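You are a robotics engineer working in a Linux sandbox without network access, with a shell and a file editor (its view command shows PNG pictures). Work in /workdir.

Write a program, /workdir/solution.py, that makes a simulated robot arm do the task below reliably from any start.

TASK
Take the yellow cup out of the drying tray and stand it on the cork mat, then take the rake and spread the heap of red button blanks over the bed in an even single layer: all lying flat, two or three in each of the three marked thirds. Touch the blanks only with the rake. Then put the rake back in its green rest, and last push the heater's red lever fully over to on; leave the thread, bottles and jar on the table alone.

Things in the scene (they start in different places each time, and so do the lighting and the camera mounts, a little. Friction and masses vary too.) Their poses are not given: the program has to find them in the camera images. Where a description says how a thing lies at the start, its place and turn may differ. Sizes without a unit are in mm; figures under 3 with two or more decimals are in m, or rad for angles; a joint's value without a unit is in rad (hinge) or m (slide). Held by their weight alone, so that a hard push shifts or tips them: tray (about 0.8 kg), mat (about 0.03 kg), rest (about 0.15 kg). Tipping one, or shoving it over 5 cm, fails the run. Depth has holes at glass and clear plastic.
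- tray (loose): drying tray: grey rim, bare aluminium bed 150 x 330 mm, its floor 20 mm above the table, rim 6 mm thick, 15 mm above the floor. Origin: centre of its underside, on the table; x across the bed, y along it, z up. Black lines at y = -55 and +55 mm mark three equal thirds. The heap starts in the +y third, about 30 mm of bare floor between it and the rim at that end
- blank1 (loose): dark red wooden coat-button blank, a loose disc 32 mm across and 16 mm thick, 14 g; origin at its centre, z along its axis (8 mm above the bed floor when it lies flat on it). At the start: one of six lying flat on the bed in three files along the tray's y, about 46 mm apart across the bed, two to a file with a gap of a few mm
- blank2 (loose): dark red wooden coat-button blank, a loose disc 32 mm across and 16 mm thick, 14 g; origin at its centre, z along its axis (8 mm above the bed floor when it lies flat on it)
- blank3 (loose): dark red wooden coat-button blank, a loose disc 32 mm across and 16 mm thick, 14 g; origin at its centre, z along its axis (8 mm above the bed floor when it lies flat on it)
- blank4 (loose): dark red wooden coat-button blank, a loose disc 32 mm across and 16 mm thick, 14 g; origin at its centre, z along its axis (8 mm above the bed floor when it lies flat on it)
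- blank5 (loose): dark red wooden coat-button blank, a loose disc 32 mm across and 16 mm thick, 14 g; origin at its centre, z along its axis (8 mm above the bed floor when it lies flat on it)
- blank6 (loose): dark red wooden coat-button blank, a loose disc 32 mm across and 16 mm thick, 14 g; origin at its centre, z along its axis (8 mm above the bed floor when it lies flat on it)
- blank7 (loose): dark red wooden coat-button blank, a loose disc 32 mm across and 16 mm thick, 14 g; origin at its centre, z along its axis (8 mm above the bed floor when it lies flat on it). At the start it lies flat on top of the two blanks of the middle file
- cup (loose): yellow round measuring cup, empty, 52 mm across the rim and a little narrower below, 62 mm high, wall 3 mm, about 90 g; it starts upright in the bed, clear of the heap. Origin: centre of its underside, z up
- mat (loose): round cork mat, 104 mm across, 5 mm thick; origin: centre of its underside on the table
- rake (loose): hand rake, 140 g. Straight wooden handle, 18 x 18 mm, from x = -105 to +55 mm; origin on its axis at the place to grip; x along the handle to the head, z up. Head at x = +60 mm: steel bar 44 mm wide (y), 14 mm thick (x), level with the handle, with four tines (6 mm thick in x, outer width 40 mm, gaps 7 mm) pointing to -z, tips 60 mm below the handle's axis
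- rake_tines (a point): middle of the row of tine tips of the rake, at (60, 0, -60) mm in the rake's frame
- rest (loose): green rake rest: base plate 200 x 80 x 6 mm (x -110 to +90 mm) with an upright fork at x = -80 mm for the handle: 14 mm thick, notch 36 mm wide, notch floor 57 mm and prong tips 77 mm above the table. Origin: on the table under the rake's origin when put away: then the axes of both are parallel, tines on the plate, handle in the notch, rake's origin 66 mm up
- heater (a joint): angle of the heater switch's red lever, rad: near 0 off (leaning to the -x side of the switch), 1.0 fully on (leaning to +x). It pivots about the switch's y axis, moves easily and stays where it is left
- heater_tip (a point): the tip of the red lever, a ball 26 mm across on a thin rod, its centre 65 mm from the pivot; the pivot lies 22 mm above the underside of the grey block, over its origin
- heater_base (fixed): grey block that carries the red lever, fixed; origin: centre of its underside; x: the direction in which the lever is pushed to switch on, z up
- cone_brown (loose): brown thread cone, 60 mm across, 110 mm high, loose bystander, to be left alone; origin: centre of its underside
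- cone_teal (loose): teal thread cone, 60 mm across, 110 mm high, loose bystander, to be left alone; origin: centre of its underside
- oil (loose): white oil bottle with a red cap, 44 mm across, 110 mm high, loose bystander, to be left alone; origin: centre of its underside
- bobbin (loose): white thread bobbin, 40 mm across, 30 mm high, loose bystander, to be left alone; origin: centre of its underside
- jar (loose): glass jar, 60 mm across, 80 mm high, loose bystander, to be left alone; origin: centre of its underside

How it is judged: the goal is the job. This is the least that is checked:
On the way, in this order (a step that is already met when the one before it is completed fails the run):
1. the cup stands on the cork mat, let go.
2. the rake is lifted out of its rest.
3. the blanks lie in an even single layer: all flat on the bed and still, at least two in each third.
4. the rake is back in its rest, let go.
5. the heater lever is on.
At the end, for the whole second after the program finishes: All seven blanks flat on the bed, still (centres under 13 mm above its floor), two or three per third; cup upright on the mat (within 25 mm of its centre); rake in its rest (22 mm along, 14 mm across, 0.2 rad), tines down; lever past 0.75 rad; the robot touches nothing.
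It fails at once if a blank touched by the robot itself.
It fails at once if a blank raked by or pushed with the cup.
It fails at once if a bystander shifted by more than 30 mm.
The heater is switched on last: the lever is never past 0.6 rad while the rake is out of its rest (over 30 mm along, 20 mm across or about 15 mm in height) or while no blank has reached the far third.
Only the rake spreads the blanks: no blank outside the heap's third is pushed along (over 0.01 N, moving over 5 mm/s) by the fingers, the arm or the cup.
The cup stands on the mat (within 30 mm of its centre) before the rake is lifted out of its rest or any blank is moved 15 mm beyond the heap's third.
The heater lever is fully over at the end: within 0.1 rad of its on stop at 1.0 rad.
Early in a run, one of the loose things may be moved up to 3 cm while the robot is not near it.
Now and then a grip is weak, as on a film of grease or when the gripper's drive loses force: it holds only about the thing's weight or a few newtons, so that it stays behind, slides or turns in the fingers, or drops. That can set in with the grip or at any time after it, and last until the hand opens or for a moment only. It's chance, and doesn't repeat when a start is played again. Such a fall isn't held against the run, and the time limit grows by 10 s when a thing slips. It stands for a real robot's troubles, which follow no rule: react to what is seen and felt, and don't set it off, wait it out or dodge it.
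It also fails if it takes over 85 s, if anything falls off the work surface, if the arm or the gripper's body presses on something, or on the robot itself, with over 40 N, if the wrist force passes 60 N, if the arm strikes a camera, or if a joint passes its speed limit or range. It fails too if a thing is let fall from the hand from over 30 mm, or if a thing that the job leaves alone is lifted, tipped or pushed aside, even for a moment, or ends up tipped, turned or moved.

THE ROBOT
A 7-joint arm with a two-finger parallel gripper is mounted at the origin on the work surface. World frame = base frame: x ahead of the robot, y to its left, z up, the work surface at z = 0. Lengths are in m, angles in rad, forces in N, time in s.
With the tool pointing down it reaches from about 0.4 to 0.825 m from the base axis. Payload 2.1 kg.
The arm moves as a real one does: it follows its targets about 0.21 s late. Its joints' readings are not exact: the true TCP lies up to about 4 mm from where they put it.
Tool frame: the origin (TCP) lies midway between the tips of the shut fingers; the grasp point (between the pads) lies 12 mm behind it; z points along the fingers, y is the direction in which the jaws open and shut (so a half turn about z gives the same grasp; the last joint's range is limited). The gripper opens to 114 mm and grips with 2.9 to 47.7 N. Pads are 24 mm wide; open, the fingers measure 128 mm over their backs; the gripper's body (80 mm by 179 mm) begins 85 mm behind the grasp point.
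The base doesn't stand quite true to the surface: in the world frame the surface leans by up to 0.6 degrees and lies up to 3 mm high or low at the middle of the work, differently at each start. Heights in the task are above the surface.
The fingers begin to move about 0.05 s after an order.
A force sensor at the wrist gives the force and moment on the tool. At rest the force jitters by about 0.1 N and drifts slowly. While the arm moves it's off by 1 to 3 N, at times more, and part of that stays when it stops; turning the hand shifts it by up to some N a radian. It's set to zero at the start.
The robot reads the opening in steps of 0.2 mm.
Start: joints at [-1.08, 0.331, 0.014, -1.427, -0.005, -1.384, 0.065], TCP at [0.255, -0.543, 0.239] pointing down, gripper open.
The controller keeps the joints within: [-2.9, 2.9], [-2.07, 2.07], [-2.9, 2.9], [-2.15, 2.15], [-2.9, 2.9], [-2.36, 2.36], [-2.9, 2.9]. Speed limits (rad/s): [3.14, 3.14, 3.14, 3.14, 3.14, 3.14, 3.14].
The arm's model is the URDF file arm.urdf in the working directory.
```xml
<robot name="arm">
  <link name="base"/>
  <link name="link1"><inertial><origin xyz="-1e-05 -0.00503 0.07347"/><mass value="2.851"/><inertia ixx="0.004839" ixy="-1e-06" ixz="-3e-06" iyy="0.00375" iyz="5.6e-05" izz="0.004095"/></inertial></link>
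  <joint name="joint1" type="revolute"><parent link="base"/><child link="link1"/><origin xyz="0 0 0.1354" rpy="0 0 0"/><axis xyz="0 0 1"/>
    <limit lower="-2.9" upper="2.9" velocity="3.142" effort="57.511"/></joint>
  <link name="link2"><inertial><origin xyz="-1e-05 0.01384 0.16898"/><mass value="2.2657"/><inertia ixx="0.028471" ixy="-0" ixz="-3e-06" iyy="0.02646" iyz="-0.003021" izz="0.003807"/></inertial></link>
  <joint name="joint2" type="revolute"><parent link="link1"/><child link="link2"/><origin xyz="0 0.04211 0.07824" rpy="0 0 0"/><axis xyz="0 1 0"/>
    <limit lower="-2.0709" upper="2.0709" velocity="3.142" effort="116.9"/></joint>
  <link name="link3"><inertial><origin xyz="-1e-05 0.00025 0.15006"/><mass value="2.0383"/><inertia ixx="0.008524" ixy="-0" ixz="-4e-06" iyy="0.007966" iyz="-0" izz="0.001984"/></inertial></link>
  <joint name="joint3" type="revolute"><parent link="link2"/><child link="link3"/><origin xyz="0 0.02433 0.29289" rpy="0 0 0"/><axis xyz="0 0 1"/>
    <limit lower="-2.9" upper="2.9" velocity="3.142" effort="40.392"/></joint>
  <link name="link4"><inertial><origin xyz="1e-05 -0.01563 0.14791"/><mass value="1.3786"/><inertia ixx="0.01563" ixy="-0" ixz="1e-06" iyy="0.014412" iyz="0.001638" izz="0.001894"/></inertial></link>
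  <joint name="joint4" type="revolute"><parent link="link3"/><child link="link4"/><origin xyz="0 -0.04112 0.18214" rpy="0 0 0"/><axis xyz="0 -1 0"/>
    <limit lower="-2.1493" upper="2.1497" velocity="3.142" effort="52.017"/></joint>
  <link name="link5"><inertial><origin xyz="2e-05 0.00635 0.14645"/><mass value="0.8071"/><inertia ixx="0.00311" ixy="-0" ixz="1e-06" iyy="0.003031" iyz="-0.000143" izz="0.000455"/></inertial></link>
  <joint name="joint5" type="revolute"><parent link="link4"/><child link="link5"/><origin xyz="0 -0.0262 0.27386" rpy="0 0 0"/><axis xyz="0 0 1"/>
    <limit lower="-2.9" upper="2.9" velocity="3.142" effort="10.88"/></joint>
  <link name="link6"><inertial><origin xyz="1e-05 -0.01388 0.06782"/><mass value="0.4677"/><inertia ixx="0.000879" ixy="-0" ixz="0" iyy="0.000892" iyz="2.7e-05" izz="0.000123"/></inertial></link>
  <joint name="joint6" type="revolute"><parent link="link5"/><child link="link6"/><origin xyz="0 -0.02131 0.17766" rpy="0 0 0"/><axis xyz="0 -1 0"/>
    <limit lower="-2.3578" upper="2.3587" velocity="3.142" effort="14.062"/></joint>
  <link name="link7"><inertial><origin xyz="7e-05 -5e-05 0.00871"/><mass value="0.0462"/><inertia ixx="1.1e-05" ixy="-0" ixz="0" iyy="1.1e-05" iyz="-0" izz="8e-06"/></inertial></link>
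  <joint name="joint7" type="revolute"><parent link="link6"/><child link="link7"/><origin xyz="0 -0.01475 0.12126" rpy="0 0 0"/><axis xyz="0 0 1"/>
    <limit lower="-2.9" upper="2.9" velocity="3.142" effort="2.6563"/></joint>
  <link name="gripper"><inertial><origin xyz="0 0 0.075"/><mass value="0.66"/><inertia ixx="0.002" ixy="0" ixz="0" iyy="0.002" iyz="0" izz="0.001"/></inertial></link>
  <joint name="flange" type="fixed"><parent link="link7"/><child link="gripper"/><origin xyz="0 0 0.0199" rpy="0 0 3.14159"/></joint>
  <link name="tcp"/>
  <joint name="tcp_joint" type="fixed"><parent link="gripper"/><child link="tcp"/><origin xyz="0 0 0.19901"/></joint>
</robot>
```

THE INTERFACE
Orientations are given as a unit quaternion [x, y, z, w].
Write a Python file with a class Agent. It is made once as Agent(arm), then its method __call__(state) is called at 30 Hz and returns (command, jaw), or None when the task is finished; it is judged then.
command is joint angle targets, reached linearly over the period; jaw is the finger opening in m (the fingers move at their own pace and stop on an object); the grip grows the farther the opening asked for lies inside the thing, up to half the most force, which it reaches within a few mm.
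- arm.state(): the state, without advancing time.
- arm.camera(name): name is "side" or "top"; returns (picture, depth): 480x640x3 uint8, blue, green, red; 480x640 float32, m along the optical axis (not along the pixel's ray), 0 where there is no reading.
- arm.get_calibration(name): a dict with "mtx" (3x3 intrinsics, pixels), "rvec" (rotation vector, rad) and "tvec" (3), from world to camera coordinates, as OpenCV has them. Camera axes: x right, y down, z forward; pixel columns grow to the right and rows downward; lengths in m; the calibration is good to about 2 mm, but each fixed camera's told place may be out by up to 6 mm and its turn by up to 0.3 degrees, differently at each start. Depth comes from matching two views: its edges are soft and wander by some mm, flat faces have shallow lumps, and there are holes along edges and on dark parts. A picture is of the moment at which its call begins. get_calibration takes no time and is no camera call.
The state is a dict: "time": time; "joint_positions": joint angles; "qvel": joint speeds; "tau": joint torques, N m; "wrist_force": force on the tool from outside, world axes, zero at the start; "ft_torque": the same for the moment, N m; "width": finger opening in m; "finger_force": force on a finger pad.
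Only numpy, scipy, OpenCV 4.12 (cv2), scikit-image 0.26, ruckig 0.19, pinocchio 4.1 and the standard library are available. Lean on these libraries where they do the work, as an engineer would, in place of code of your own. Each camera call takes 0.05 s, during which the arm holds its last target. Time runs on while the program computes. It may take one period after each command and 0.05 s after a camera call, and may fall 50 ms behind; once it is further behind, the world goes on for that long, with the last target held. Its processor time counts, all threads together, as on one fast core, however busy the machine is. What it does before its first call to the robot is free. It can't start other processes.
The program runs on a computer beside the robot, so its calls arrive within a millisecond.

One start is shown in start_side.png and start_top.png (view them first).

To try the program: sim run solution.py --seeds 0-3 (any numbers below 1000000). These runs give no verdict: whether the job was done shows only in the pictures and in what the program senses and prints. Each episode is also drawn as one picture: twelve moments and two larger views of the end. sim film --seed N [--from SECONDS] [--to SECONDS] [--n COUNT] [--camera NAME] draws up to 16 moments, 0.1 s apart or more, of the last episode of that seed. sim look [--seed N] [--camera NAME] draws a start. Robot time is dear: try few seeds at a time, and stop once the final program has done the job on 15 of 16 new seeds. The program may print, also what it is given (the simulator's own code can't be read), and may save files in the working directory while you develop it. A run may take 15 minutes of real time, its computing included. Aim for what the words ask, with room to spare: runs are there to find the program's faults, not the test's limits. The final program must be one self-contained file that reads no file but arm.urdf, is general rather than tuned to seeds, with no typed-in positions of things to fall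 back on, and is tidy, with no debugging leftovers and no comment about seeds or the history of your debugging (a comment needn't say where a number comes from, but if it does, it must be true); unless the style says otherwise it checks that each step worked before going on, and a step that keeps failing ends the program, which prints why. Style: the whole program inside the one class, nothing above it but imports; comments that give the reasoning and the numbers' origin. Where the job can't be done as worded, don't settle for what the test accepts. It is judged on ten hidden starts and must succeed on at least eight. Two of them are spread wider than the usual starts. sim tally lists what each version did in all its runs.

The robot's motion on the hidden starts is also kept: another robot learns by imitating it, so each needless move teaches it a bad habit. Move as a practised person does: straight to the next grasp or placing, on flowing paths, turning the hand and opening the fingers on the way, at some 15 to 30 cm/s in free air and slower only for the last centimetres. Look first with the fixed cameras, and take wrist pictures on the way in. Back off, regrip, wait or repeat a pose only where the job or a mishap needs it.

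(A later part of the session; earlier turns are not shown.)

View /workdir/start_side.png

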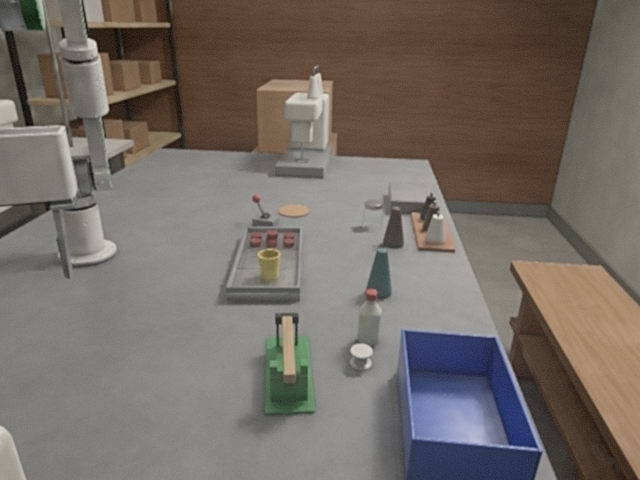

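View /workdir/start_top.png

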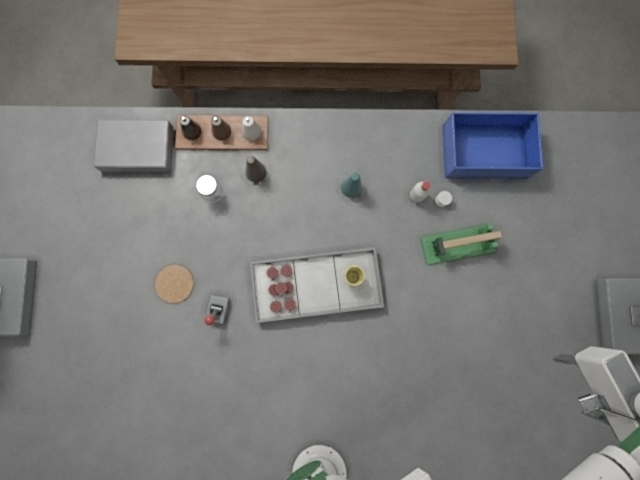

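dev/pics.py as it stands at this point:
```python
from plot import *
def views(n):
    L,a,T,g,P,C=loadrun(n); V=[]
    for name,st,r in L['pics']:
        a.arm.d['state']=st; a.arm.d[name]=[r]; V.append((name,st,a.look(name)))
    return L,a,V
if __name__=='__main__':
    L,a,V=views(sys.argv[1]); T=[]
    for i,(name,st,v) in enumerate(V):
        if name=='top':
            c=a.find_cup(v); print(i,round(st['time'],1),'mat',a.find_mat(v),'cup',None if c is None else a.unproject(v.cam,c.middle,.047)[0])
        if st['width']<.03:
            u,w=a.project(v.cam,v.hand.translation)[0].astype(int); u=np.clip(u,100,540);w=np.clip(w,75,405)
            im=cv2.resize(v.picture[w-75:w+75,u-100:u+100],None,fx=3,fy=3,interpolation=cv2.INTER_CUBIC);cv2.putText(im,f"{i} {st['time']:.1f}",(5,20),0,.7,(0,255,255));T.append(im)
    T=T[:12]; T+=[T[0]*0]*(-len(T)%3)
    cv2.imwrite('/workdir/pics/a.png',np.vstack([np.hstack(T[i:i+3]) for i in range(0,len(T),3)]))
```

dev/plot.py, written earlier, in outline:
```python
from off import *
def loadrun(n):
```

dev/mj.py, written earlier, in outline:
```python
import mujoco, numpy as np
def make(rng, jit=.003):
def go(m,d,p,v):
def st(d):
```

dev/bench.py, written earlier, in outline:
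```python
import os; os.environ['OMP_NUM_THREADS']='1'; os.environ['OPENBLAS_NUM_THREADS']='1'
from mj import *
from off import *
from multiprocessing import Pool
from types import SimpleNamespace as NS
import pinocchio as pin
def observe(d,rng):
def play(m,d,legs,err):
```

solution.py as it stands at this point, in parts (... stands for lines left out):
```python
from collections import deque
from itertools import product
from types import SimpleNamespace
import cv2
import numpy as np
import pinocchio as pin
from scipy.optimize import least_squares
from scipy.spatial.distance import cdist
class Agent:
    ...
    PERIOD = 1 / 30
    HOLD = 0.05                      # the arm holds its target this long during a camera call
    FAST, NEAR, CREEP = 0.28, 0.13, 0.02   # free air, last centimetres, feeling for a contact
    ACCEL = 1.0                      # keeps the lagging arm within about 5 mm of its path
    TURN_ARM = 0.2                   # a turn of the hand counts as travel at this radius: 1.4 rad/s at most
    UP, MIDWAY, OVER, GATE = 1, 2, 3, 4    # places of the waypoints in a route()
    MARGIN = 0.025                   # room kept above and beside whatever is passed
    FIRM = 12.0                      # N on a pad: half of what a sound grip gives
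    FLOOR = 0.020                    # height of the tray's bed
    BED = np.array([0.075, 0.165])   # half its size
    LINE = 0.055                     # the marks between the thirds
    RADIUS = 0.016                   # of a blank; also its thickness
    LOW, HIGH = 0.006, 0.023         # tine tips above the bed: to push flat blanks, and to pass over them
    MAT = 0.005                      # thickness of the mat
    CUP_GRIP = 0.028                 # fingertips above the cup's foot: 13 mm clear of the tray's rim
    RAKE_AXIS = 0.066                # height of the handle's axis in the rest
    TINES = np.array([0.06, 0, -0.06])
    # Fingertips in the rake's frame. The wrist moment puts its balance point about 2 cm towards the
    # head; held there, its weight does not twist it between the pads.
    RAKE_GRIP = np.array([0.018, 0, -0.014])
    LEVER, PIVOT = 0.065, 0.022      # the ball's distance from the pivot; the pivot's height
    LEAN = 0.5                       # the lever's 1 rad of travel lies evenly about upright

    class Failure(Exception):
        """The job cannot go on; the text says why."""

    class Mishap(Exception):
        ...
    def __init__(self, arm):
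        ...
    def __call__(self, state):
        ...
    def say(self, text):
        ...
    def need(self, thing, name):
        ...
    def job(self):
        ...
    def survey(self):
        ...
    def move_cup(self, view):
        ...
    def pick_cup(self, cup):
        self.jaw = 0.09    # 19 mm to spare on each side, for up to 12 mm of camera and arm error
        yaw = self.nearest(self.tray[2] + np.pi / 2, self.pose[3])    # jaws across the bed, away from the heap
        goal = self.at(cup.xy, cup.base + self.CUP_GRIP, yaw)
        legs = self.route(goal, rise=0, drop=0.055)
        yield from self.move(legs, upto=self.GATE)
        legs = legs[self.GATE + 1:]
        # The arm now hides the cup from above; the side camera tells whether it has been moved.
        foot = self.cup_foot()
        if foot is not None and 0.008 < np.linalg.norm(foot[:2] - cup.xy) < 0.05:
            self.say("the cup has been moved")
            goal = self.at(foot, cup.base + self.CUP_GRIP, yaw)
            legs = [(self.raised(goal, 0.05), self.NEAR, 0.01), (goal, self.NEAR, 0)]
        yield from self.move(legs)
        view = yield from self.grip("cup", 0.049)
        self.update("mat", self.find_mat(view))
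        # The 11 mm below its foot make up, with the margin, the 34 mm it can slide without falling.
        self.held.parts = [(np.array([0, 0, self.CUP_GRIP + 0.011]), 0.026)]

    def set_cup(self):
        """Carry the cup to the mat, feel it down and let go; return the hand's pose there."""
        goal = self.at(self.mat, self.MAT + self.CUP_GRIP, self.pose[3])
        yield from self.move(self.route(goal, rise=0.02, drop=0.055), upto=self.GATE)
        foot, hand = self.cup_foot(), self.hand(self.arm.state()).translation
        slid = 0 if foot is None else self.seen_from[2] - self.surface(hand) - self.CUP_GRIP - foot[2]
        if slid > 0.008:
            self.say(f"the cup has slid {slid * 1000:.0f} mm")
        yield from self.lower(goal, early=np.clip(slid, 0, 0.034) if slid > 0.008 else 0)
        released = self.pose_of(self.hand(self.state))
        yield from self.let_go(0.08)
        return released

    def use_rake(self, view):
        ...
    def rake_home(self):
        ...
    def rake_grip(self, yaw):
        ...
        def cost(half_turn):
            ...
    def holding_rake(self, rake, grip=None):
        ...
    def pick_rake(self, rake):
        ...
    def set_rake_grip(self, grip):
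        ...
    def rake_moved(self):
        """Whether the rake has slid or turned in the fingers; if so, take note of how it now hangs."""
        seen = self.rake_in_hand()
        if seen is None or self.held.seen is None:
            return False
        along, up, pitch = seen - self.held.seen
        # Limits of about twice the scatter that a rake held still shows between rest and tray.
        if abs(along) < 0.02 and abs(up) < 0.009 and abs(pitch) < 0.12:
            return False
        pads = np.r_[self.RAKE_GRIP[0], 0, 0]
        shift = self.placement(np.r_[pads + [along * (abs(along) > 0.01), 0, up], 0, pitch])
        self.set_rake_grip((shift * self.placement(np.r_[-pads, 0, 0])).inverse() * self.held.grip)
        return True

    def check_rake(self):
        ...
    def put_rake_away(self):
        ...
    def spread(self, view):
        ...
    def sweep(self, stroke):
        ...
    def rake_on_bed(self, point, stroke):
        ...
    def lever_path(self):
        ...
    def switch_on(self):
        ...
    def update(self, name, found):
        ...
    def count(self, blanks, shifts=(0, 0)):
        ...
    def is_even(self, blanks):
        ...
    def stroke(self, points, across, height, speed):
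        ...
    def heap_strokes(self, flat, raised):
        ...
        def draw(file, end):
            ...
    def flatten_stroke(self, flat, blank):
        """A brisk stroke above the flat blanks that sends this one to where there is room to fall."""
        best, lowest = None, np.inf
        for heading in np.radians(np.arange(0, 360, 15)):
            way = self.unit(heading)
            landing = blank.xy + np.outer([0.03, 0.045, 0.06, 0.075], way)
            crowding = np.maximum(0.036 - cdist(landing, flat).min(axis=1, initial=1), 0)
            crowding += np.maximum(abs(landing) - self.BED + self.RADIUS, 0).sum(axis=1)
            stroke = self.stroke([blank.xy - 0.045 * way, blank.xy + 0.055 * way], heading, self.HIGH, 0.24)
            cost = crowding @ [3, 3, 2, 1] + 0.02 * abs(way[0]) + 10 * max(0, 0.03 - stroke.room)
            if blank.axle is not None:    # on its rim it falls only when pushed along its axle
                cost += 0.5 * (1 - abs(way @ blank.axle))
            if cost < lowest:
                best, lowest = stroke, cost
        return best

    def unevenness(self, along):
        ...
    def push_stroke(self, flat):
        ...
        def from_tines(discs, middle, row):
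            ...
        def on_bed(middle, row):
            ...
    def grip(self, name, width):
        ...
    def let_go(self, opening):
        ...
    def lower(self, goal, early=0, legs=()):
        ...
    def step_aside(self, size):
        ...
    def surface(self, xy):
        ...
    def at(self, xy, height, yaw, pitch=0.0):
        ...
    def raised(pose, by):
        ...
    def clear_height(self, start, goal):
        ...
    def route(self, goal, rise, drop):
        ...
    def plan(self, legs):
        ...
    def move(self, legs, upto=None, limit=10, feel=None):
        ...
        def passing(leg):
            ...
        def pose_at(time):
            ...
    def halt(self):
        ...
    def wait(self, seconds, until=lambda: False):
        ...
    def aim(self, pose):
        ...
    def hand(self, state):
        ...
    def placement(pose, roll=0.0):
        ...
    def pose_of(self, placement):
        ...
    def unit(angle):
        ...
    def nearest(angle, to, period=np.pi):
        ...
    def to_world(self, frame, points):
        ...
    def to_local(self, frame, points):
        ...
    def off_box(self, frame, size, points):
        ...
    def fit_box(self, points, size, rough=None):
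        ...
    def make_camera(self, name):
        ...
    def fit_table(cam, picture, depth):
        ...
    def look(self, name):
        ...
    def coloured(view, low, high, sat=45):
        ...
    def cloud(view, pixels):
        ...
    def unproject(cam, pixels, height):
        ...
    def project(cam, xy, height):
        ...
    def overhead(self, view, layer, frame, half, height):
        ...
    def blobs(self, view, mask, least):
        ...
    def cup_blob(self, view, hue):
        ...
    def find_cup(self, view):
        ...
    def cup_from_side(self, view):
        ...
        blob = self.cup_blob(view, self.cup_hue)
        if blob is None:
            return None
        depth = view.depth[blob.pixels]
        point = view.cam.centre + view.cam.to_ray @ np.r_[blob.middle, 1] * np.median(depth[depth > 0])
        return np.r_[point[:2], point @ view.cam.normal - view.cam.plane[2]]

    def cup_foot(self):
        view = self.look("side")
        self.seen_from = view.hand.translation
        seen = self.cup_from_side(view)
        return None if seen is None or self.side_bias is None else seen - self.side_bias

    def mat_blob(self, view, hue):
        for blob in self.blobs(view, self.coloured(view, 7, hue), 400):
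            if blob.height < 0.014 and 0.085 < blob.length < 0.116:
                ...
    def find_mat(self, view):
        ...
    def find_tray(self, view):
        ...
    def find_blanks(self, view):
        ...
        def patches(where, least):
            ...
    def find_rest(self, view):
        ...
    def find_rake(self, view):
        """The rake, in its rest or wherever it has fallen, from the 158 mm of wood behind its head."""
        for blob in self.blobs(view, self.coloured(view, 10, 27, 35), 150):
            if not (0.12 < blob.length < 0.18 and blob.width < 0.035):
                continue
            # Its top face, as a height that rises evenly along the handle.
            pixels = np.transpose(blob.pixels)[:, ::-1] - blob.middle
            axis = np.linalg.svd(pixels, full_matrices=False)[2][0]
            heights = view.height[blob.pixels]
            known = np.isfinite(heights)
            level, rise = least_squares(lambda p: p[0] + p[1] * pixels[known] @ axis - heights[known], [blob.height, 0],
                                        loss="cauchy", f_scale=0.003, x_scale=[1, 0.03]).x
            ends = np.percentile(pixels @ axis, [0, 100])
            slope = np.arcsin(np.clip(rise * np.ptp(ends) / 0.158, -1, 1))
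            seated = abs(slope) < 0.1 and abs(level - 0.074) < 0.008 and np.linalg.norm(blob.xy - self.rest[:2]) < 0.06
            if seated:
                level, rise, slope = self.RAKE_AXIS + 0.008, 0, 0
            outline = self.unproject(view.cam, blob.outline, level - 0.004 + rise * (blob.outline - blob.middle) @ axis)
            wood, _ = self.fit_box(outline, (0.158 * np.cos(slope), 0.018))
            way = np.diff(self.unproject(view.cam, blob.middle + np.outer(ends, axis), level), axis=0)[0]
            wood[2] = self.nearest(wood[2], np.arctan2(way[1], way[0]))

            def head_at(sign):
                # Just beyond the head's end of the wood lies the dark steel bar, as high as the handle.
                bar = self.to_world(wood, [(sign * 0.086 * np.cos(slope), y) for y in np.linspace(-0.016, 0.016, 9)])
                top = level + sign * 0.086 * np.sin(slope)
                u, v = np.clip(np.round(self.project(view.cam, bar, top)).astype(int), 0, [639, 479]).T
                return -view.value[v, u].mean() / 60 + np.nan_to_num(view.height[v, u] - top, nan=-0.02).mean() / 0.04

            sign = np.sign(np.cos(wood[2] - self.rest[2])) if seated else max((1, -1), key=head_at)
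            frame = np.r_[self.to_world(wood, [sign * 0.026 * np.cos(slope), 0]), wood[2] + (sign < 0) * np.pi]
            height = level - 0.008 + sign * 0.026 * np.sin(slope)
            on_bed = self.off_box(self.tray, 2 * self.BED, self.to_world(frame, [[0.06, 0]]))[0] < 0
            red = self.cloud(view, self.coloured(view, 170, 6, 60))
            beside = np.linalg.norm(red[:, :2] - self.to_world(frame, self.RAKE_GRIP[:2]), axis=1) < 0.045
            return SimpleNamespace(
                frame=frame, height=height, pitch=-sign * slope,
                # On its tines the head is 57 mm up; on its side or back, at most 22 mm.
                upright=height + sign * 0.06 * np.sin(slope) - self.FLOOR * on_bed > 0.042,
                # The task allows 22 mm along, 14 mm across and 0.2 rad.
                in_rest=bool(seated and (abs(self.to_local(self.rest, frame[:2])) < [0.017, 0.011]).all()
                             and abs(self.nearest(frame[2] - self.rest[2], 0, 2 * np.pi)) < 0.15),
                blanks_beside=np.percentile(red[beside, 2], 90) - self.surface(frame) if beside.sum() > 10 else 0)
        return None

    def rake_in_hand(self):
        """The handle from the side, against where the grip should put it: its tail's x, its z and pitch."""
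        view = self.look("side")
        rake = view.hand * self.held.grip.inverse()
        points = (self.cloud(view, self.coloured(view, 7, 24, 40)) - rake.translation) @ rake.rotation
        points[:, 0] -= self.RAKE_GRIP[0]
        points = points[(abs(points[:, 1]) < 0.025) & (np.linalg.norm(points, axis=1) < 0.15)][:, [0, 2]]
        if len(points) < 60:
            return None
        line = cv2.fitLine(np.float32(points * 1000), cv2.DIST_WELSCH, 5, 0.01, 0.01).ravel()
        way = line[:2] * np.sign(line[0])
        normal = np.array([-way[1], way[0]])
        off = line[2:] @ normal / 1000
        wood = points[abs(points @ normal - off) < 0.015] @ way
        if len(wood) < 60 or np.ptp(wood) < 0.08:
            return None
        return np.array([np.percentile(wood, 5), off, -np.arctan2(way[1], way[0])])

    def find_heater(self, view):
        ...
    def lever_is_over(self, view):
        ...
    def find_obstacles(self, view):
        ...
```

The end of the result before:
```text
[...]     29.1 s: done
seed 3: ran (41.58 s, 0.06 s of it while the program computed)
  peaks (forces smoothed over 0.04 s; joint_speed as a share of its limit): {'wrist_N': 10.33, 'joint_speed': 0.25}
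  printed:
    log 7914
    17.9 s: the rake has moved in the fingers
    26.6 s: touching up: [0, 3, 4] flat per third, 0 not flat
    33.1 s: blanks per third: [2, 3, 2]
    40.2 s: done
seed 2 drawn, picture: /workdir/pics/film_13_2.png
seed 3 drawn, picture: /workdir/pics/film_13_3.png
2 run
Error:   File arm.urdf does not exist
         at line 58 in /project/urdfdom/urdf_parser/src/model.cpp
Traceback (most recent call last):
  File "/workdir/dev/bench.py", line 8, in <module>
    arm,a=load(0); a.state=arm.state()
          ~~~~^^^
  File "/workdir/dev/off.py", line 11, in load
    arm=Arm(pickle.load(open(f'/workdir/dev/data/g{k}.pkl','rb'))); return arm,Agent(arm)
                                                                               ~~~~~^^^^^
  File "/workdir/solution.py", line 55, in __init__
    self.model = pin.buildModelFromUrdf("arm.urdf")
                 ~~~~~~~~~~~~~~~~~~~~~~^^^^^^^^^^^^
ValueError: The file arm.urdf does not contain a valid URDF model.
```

```bash
cd /workdir; (python3 dev/bench.py > dev/bench.out 2>&1 &); python3 dev/pics.py 7914; cp pics/a.png pics/b.png; cat > dev/t4.py <<'E'
from pics import *
from types import SimpleNamespace as NS
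for n in sys.argv[1:]:
    L,a,V=views(n); print(n); ref=None
    a.pose=np.array([0.5,-.4,0,-1.57,0]); a.rest=np.array([.5,-.4,1.57])
    for name,st,v in V:
        if name=='side' and abs(st['width']-.018)<.002:
            a.held=NS(grip=a.rake_grip(1.57)); a.look=lambda n:v
            r=a.rake_in_hand()
            if r is not None and ref is None: ref=r
            print('  ',round(st['time'],2),v.hand.translation.round(3),'ff',round(st['finger_force'],1),None if r is None else (r-ref)*1000, np.abs(st['qvel']).max().round(2))
E
python3 dev/t4.py 7914 04b7; python3 dev/plot.py 04b7
```

View /workdir/pics/b.png

View /workdir/pics/a.png

```text
7914
   10.94 [ 0.552 -0.388  0.051] ff 23.8 [0. 0. 0.] 0.02
   11.39 [ 0.549 -0.387  0.071] ff 23.8 [-0.121  -1.331   9.7014] 0.21
   13.47 [0.477 0.124 0.136] ff 23.8 [   6.9002   -7.0805 -106.8269] 0.52
   15.53 [0.443 0.139 0.122] ff 23.8 [  7.0272  -8.1482 -95.52  ] 0.46
   17.94 [0.49  0.143 0.122] ff 23.8 [  5.8924  -9.3886 -87.1074] 0.43
   20.61 [ 0.547 -0.343  0.133] ff 23.8 [  1.4281  -4.7791 -79.3376] 0.37
   26.59 [ 0.553 -0.397  0.051] ff 23.8 [1.7223 0.2687 1.1341] 0.04
   27.07 [ 0.55  -0.396  0.071] ff 23.8 [ 1.8128 -0.575  -2.4788] 0.2
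   29.16 [0.518 0.121 0.122] ff 23.8 [ 9.5196 -5.7171  9.1808] 0.47
   33.12 [ 0.55  -0.358  0.121] ff 23.8 [ 2.7613  0.046  -4.632 ] 0.36
04b7
   10.85 [ 0.48  -0.506  0.049] ff 23.8 [0. 0. 0.] 0.01
   11.33 [ 0.478 -0.506  0.076] ff 23.8 [-0.5461 -1.1472 21.7002] 0.21
   13.15 [ 0.571 -0.062  0.14 ] ff 23.8 [ 3.1395 -1.2584  6.2197] 0.45
   15.2 [ 0.61  -0.054  0.127] ff 23.8 [ 3.299   0.3232 -9.7721] 0.32
   17.58 [ 0.562 -0.04   0.126] ff 23.8 [ 2.6722  0.1721 -3.8851] 0.37
   21.25 [ 0.483 -0.465  0.122] ff 23.8 [ 0.6598 -0.8693 17.6614] 0.36
Traceback (most recent call last):
  File "/workdir/dev/pics.py", line 11, in <module>
    c=a.find_cup(v); print(i,round(st['time'],1),'mat',a.find_mat(v),'cup',None if c is None else a.unproject(v.cam,c.middle,.047)[0])
  File "/workdir/solution.py", line 860, in find_cup
    blob = self.cup_blob(view, self.cup_hue)
                               ^^^^^^^^^^^^
AttributeError: 'Agent' object has no attribute 'cup_hue'
```

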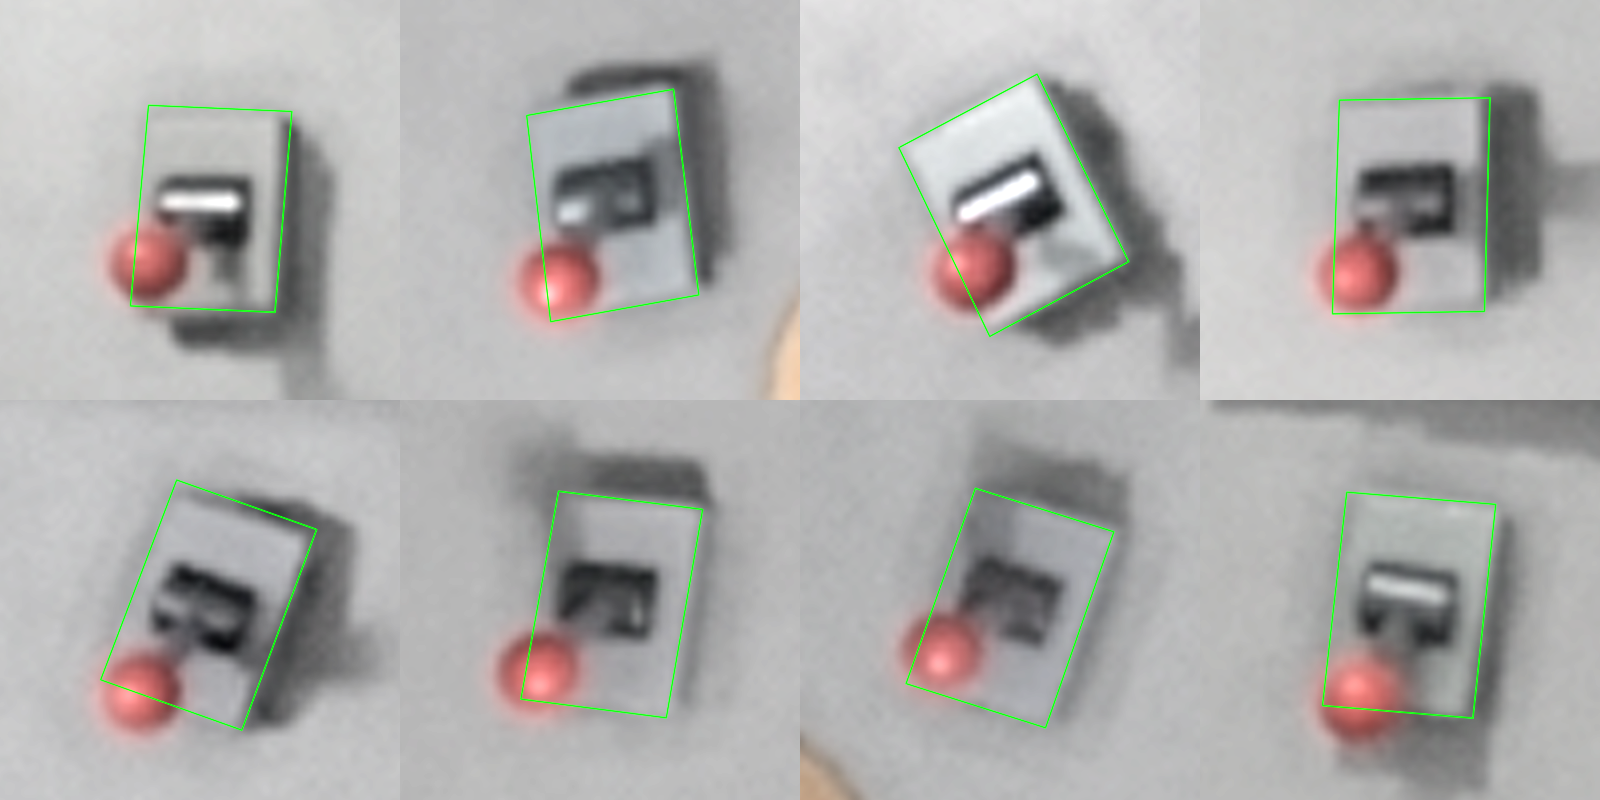

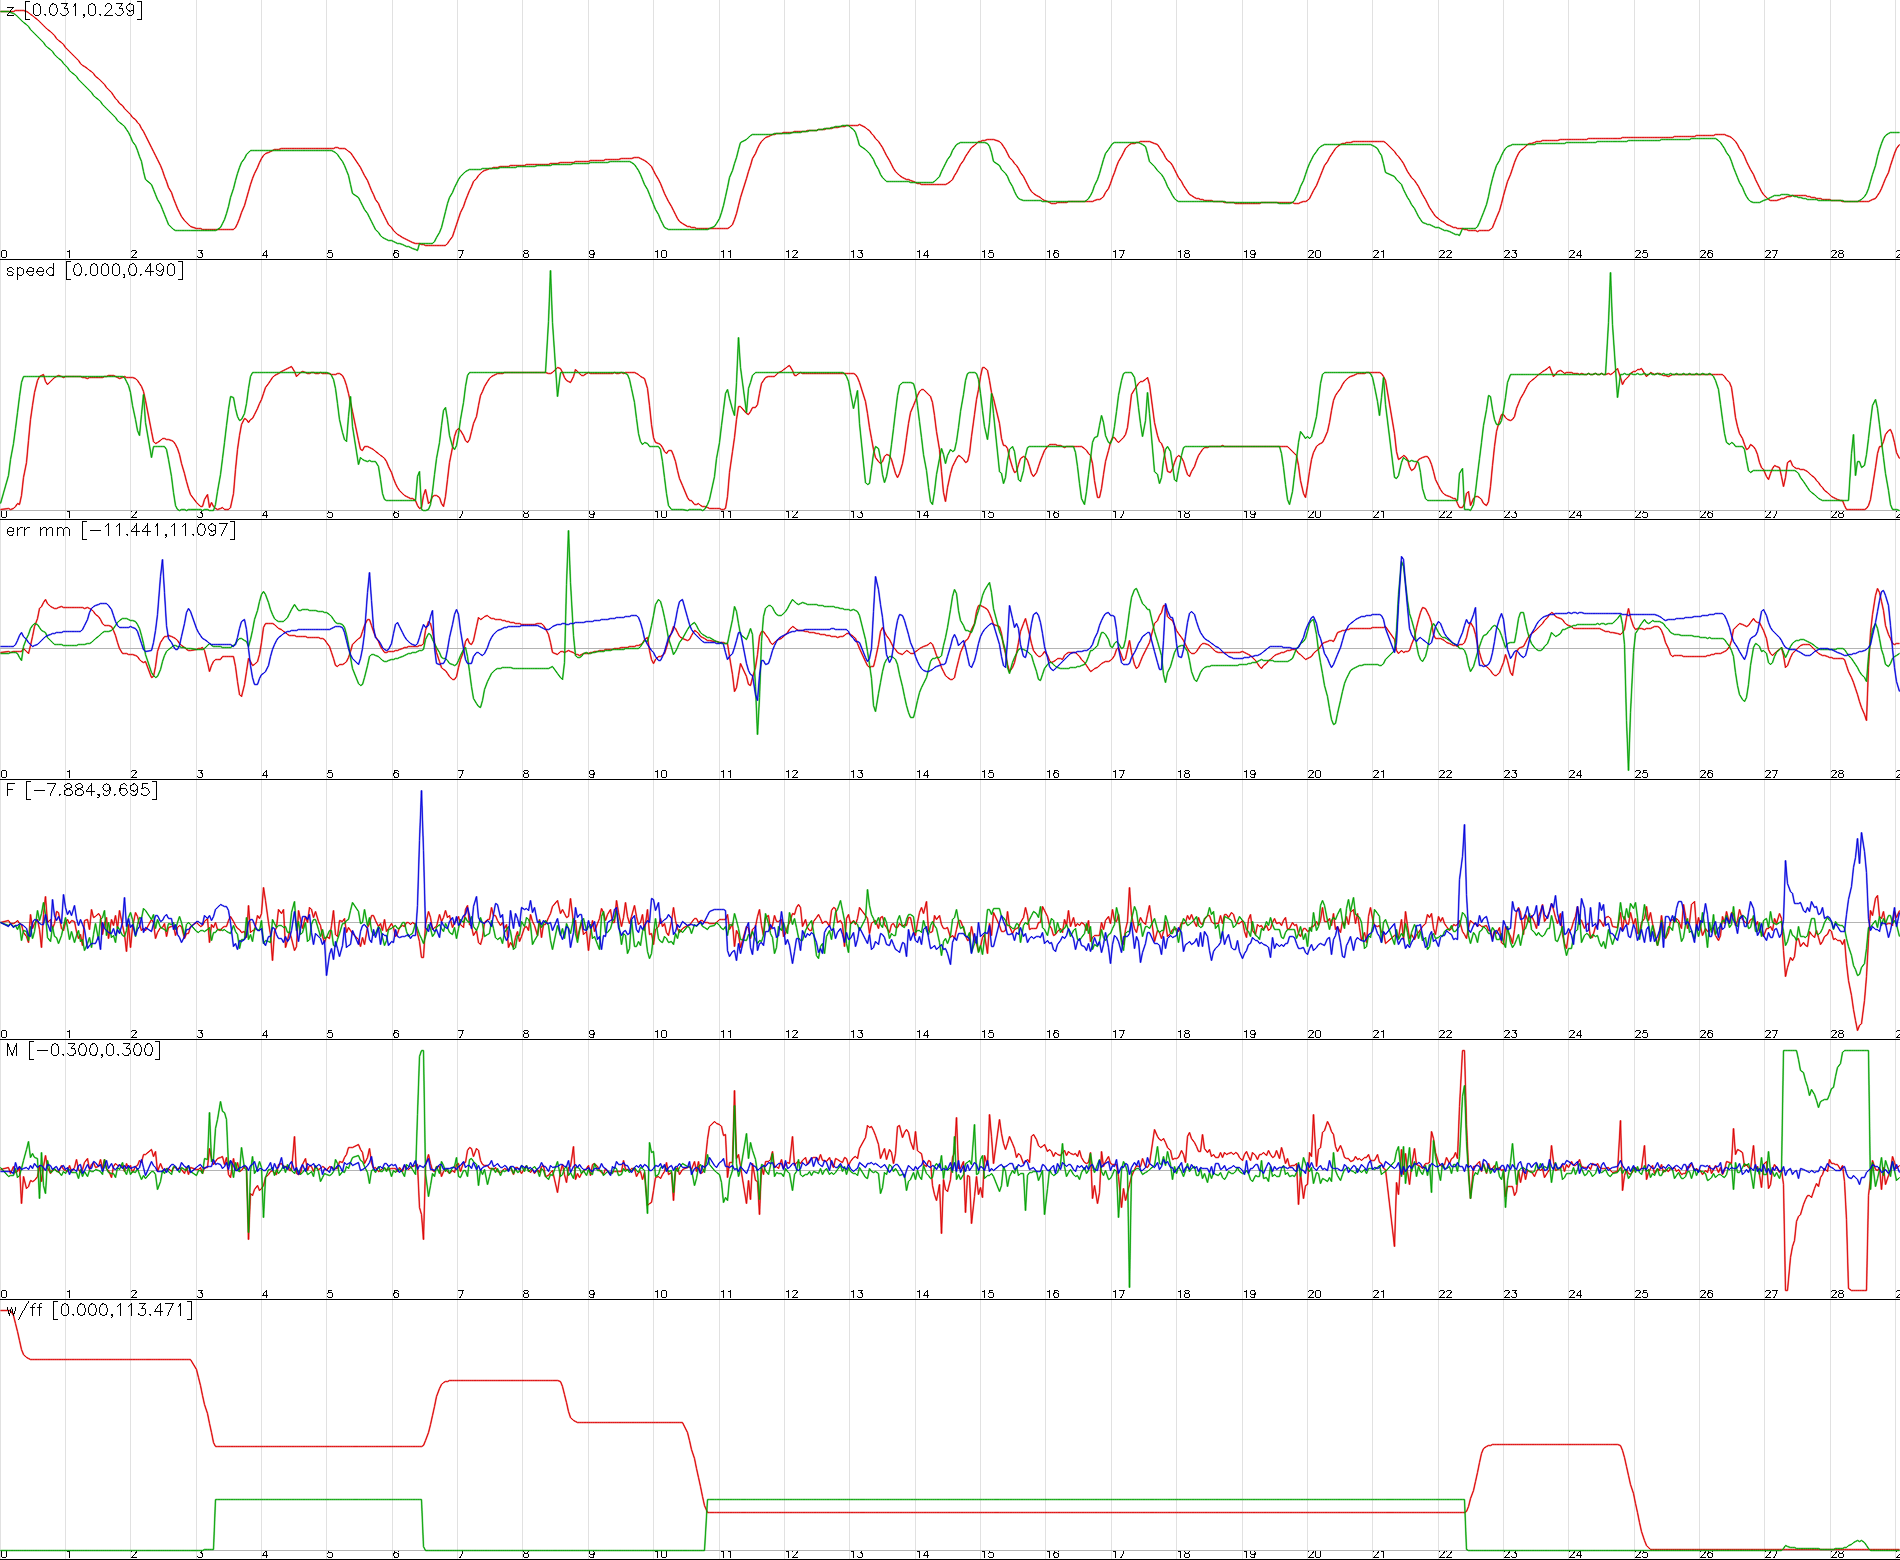

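```bash
cd /workdir; cat > dev/t5.py <<'E'
from plot import *
for n in sys.argv[1:]:
    L,a,T,g,P,C=loadrun(n)
    w=g('width'); M=g('ft_torque'); F=g('wrist_force'); ff=g('finger_force')
    held=(abs(w-.018)<.002)&(ff>10)&(P[:,2]>.10); free=(ff<1)&(P[:,2]>.09)&(T>7)
    print(n,held.sum(),free.sum(),'dM',np.median(M[held],0)-np.median(M[free],0),'dF',np.median(F[held],0)-np.median(F[free],0),'r_y mm',round((np.median(M[held],0)-np.median(M[free],0))[0]/-1.37*1000,1))
E
python3 dev/t5.py 2e0f e94e 04b7 7914; sleep 45; cat dev/bench.out
```

```text
2e0f 251 229 dM [-0.0185 -0.0043 -0.0014] dF [ 0.0007  0.0472 -1.4883] r_y mm 13.5
e94e 275 254 dM [-0.0021  0.0006  0.0005] dF [-0.0275  0.1033 -1.9167] r_y mm 1.5
04b7 154 204 dM [ 0.0248 -0.0003  0.0013] dF [-0.1496  0.2906 -1.0687] r_y mm -18.1
7914 307 281 dM [ 0.0233 -0.0008  0.0011] dF [-0.0962 -0.0712 -2.088 ] r_y mm -17.0
0 {1: 185, 2: 5, 3: 4, 4: 2, 5: 1, 98: 3} tmax 0.083737339999999 line margin [0.0151 0.0199 0.0221]
   12 2 [([0, 0, 6], 1), ([2, 4, 1], 0)]
   34 98 [([0, 0, 6], 1), ([2, 3, 1], 1), ([2, 2, 2], 1), ([2, 2, 2], 1), ([2, 3, 1], 1), ([2, 2, 2], 1), ([2, 2, 2], 1), ([2, 3, 1], 1), ([2, 3, 1], 1)]
   53 5 [([0, 0, 6], 1), ([2, 3, 1], 1), ([2, 3, 1], 1), ([2, 3, 1], 1), ([3, 3, 1], 0)]
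   91 2 [([0, 0, 6], 1), ([2, 4, 1], 0)]
   102 2 [([0, 0, 6], 1), ([2, 3, 2], 0)]
   112 98 [([0, 0, 6], 1), ([2, 3, 1], 1), ([2, 3, 1], 1), ([2, 3, 1], 1), ([2, 3, 1], 1), ([2, 3, 1], 1), ([2, 3, 1], 1), ([2, 3, 1], 1), ([2, 3, 1], 1)]
   116 2 [([0, 0, 6], 1), ([2, 4, 1], 0)]
   126 3 [([0, 0, 6], 1), ([2, 3, 1], 1), ([3, 3, 1], 0)]
   132 3 [([0, 0, 6], 1), ([2, 3, 1], 1), ([3, 3, 1], 0)]
   150 98 [([0, 0, 6], 1), ([2, 3, 1], 1), ([2, 2, 2], 1), ([2, 2, 2], 1), ([2, 2, 2], 1), ([2, 2, 2], 1), ([2, 2, 2], 1), ([2, 2, 2], 1), ([2, 2, 2], 1)]
   167 3 [([0, 0, 6], 1), ([2, 2, 2], 1), ([2, 3, 2], 0)]
   171 3 [([0, 0, 6], 1), ([2, 3, 1], 1), ([2, 4, 1], 0)]
   172 4 [([0, 0, 6], 1), ([2, 3, 1], 1), ([2, 3, 1], 1), ([3, 3, 1], 0)]
   184 2 [([0, 0, 6], 1), ([2, 3, 2], 0)]
   188 4 [([0, 0, 6], 1), ([2, 3, 1], 1), ([2, 3, 1], 1), ([3, 3, 1], 0)]
1 {0: 22, 1: 59, 2: 18, 3: 1} tmax 0.12380277999999834 line margin [0.0043 0.0105 0.0139]
2 {1: 21, 2: 52, 3: 13, 4: 7, 6: 1, 98: 6} tmax 0.121005150000002 line margin [0.     0.0094 0.0134]
   3 98 [([1, 3, 2], 1), ([1, 3, 2], 1), ([1, 3, 2], 1), ([1, 3, 2], 1), ([1, 3, 2], 1), ([1, 3, 2], 1), ([1, 3, 2], 1), ([1, 3, 2], 1), ([1, 3, 2], 1)]
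   11 98 [([2, 2, 2], 1), ([2, 2, 2], 1), ([2, 2, 2], 1), ([2, 2, 2], 1), ([2, 2, 2], 1), ([2, 2, 2], 1), ([2, 2, 2], 1), ([2, 2, 2], 1), ([2, 2, 2], 1)]
   29 98 [([2, 2, 2], 1), ([2, 2, 2], 1), ([2, 2, 2], 1), ([2, 2, 2], 1), ([2, 2, 2], 1), ([2, 2, 2], 1), ([2, 2, 2], 1), ([2, 2, 2], 1), ([2, 2, 2], 1)]
   34 98 [([1, 4, 1], 1), ([1, 4, 1], 1), ([1, 4, 1], 1), ([1, 4, 1], 1), ([1, 4, 1], 1), ([1, 4, 1], 1), ([1, 4, 1], 1), ([1, 4, 1], 1), ([1, 4, 1], 1)]
   36 98 [([3, 2, 1], 1), ([2, 3, 1], 1), ([2, 3, 1], 1), ([2, 3, 1], 1), ([2, 3, 1], 1), ([2, 3, 1], 1), ([2, 3, 1], 1), ([2, 3, 1], 1), ([2, 3, 1], 1)]
   65 98 [([2, 1, 3], 1), ([2, 1, 3], 1), ([2, 1, 3], 1), ([2, 1, 3], 1), ([2, 1, 3], 1), ([2, 1, 3], 1), ([2, 1, 3], 1), ([2, 1, 3], 1), ([2, 1, 3], 1)]
   75 6 [([1, 2, 3], 1), ([1, 2, 3], 1), ([1, 2, 3], 1), ([1, 2, 3], 1), ([1, 2, 3], 1), ([1, 3, 3], 0)]
```

```bash
cd /workdir; python3 - <<'E'
s=open('/workdir/solution.py').read()
old=s[s.index("    # Fingertips in the rake's frame."):s.index("    LEVER, PIVOT")]
s=s.replace(old,"    RAKE_GRIP = np.array([0, 0, -0.014])   # fingertips in the rake's frame; it balances at its origin\n")
s=s.replace('''        pads = np.r_[self.RAKE_GRIP[0], 0, 0]
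        shift = self.placement(np.r_[pads + [along * (abs(along) > 0.01), 0, up], 0, pitch])
        self.set_rake_grip((shift * self.placement(np.r_[-pads, 0, 0])).inverse() * self.held.grip)
''','''        shift = self.placement([along * (abs(along) > 0.012), 0, up, 0, pitch])
        self.set_rake_grip(shift.inverse() * self.held.grip)
''')
s=s.replace("        points[:, 0] -= self.RAKE_GRIP[0]\n","").replace("(np.linalg.norm(points, axis=1) < 0.15)","(np.linalg.norm(points, axis=1) < 0.14)")
s=s.replace("red[:, :2] - self.to_world(frame, self.RAKE_GRIP[:2])","red[:, :2] - frame[:2]")
open('/workdir/solution.py','w').write(s)
E
cat > dev/mj3.py <<'E'
from mj import *
from multiprocessing import Pool
def run(a):
    seed,h,v,L=a; rng=np.random.default_rng(seed); m,d,mu=make(rng); q=d.qpos[:49].reshape(7,7)
    an=rng.normal(0,.2); q[6]=[0,0,.016,.7071,.7071*np.cos(an),.7071*np.sin(an),0]; wait(m,d,.2)
    go(m,d,(0,.04,.08),.5);go(m,d,(0,.04,h),.3);go(m,d,(0,-L,h),v);go(m,d,(0,-L,.08),.2);wait(m,d,1)
    p,u=st(d); return p[6,2]<.012,mu[0],mu[2],p[6,1]
with Pool(4) as P:
  for h in (.019,.023,.027,.030):
    for v in (.06,.24,.35):
        r=np.array(P.map(run,[(s,h,v,.04) for s in range(60)])); bad=r[:,0]==0
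        print(h,v,r[:,0].mean().round(2),r[bad,1].round(2)[:6],r[bad,2].round(2)[:6],np.percentile(r[~bad,3],[5,50,95]).round(3))
E
cd dev; python3 mj3.py; cd ..; cat > dev/b2.py <<'E'
from bench import *
for s,mess in ((34,0),(112,0),(150,0),(53,0),(12,0),(91,0),(3,2),(11,2),(29,2),(34,2),(36,2),(65,2)):
    print(s,mess,np.round(make(np.random.default_rng(s))[2],2))
E
python3 dev/b2.py
```

```text
0.019 0.06 0.5 [0.37 0.29 0.53 0.4  0.31 0.36] [0.71 0.7  0.69 0.46 0.6  0.39] [-0.034 -0.027 -0.025]
0.019 0.24 0.77 [0.37 0.29 0.31 0.38 0.32 0.27] [0.71 0.7  0.6  0.36 0.41 0.56] [-0.07  -0.043 -0.032]
0.019 0.35 0.73 [0.29 0.31 0.38 0.6  0.32 0.27] [0.7  0.6  0.36 0.65 0.41 0.56] [-0.085 -0.058 -0.039]
0.023 0.06 0.78 [0.37 0.29 0.31 0.32 0.27 0.36] [0.71 0.7  0.6  0.41 0.56 0.35] [-0.029 -0.026 -0.025]
0.023 0.24 0.78 [0.37 0.29 0.67 0.53 0.64 0.31] [0.71 0.7  0.79 0.69 0.6  0.6 ] [-0.041 -0.03  -0.026]
0.023 0.35 0.9 [0.29 0.31 0.27 0.25 0.33 0.26] [0.7  0.6  0.56 0.42 0.75 0.47] [-0.054 -0.034 -0.027]
0.027 0.06 0.88 [0.29 0.31 0.27 0.25 0.33 0.31] [0.7  0.6  0.56 0.42 0.75 0.5 ] [-0.027 -0.025 -0.025]
0.027 0.24 0.97 [0.63 0.58] [0.68 0.77] [-0.038 -0.026 -0.024]
0.027 0.35 0.92 [0.67 0.62 0.66 0.58 0.53] [0.79 0.65 0.64 0.77 0.56] [-0.05  -0.03  -0.025]
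0.03 0.06 0.92 [0.29 0.62 0.27 0.25 0.26] [0.7  0.65 0.56 0.42 0.47] [-0.03  -0.025 -0.025]
0.03 0.24 0.92 [0.49 0.6  0.47 0.62 0.56] [0.48 0.65 0.33 0.41 0.72] [-0.042 -0.026 -0.023]
0.03 0.35 0.85 [0.29 0.64 0.62 0.41 0.47 0.47] [0.7  0.71 0.65 0.34 0.33 0.66] [-0.048 -0.031 -0.024]
34 0 [0.25 0.74 0.42]
112 0 [0.3  0.72 0.7 ]
150 0 [0.25 0.77 0.69]
53 0 [0.26 0.66 0.47]
12 0 [0.36 0.77 0.39]
91 0 [0.38 0.76 0.71]
3 2 [0.29 0.42 0.7 ]
11 2 [0.31 0.55 0.6 ]
29 2 [0.27 0.55 0.56]
34 2 [0.25 0.74 0.42]
36 2 [0.33 0.5  0.75]
65 2 [0.27 0.56 0.49]
```

```bash
cd /workdir; python3 - <<'E'
s=open('/workdir/solution.py').read()
s=s.replace('''            stroke = self.stroke([blank.xy - 0.045 * way, blank.xy + 0.055 * way], heading, self.HIGH, 0.24)
''','''            stroke = self.stroke([blank.xy - 0.045 * way, blank.xy + 0.055 * way], heading, height, 0.24)
''').replace('''        best, lowest = None, np.inf
        for heading in np.radians(np.arange(0, 360, 15)):''','''        height = self.HIGH if blank.axle is None else 0.027    # one on its rim is tipped near its top, 32 mm up
        best, lowest = None, np.inf
        for heading in np.radians(np.arange(0, 360, 15)):''')
s=s.replace('''        foot = self.cup_foot()
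        if foot is not None and 0.008''','''        foot = self.cup_foot(self.look("side"))
        if foot is not None and 0.008''')
s=s.replace('''        foot, hand = self.cup_foot(), self.hand(self.arm.state()).translation
        slid = 0 if foot is None else self.seen_from[2] - self.surface(hand) - self.CUP_GRIP - foot[2]
''','''        view = self.look("side")
        foot, tips = self.cup_foot(view), view.hand.translation
        slid = 0 if foot is None else tips[2] - self.surface(tips) - self.CUP_GRIP - foot[2]
''')
s=s.replace('''    def cup_foot(self):
        view = self.look("side")
        self.seen_from = view.hand.translation
''','''    def cup_foot(self, view):
''')
s=s.replace("abs(up) < 0.009 and abs(pitch) < 0.12","abs(up) < 0.01 and abs(pitch) < 0.09")
open('/workdir/solution.py','w').write(s)
E
cat solution.py dev/logtail.py > dev/logged.py; sim run dev/logged.py --seeds 4-9
```

```text
seed 4: ran (31.33 s)
  peaks (forces smoothed over 0.04 s; joint_speed as a share of its limit): {'wrist_N': 8.96, 'joint_speed': 0.26}
  printed:
    log a9ea
    22.2 s: blanks per third: [2, 3, 2]
    30.0 s: done
seed 5: ran (36.47 s)
  peaks (forces smoothed over 0.04 s; joint_speed as a share of its limit): {'wrist_N': 10.08, 'joint_speed': 0.25}
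  printed:
    log 0537
    28.6 s: blanks per third: [2, 3, 2]
    35.1 s: done
seed 6: ran (30.52 s, 0.12 s of it while the program computed)
  peaks (forces smoothed over 0.04 s; joint_speed as a share of its limit): {'wrist_N': 10.21, 'joint_speed': 0.24}
  printed:
    log b185
    22.0 s: blanks per third: [2, 3, 2]
    29.1 s: done
seed 7: ran (30.93 s)
  peaks (forces smoothed over 0.04 s; joint_speed as a share of its limit): {'wrist_N': 18.9, 'joint_speed': 0.26}
  printed:
    log 78b6
    21.1 s: blanks per third: [2, 3, 2]
    25.8 s: bumped into something with 15 N
    26.5 s: the lever is not fully over
    29.6 s: done
seed 8: ran (29.2 s)
  peaks (forces smoothed over 0.04 s; joint_speed as a share of its limit): {'wrist_N': 10.79, 'joint_speed': 0.23}
  printed:
    log e2be
    21.1 s: blanks per third: [2, 3, 2]
    27.9 s: done
seed 9: ran (49.22 s)
  peaks (forces smoothed over 0.04 s; joint_speed as a share of its limit): {'wrist_N': 10.99, 'joint_speed': 0.22}
  printed:
    log 3029
    14.7 s: the rake has moved in the fingers
    23.2 s: touching up: [0, 1, 6] flat per third, 0 not flat
    28.9 s: touching up: [2, 1, 4] flat per third, 0 not flat
    34.1 s: blanks per third: [2, 3, 2]
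    41.3 s: the lever is not fully over
    44.6 s: the lever is not fully over
    47.9 s: the lever is not fully over
    47.9 s: stopped: the heater's lever does not go over
seed 4 drawn, picture: /workdir/pics/film_19_4.png
seed 5 drawn, picture: /workdir/pics/film_19_5.png
seed 6 drawn, picture: /workdir/pics/film_19_6.png
seed 7 drawn, picture: /workdir/pics/film_19_7.png
seed 8 drawn, picture: /workdir/pics/film_19_8.png
seed 9 drawn, picture: /workdir/pics/film_19_9.png
6 run
```

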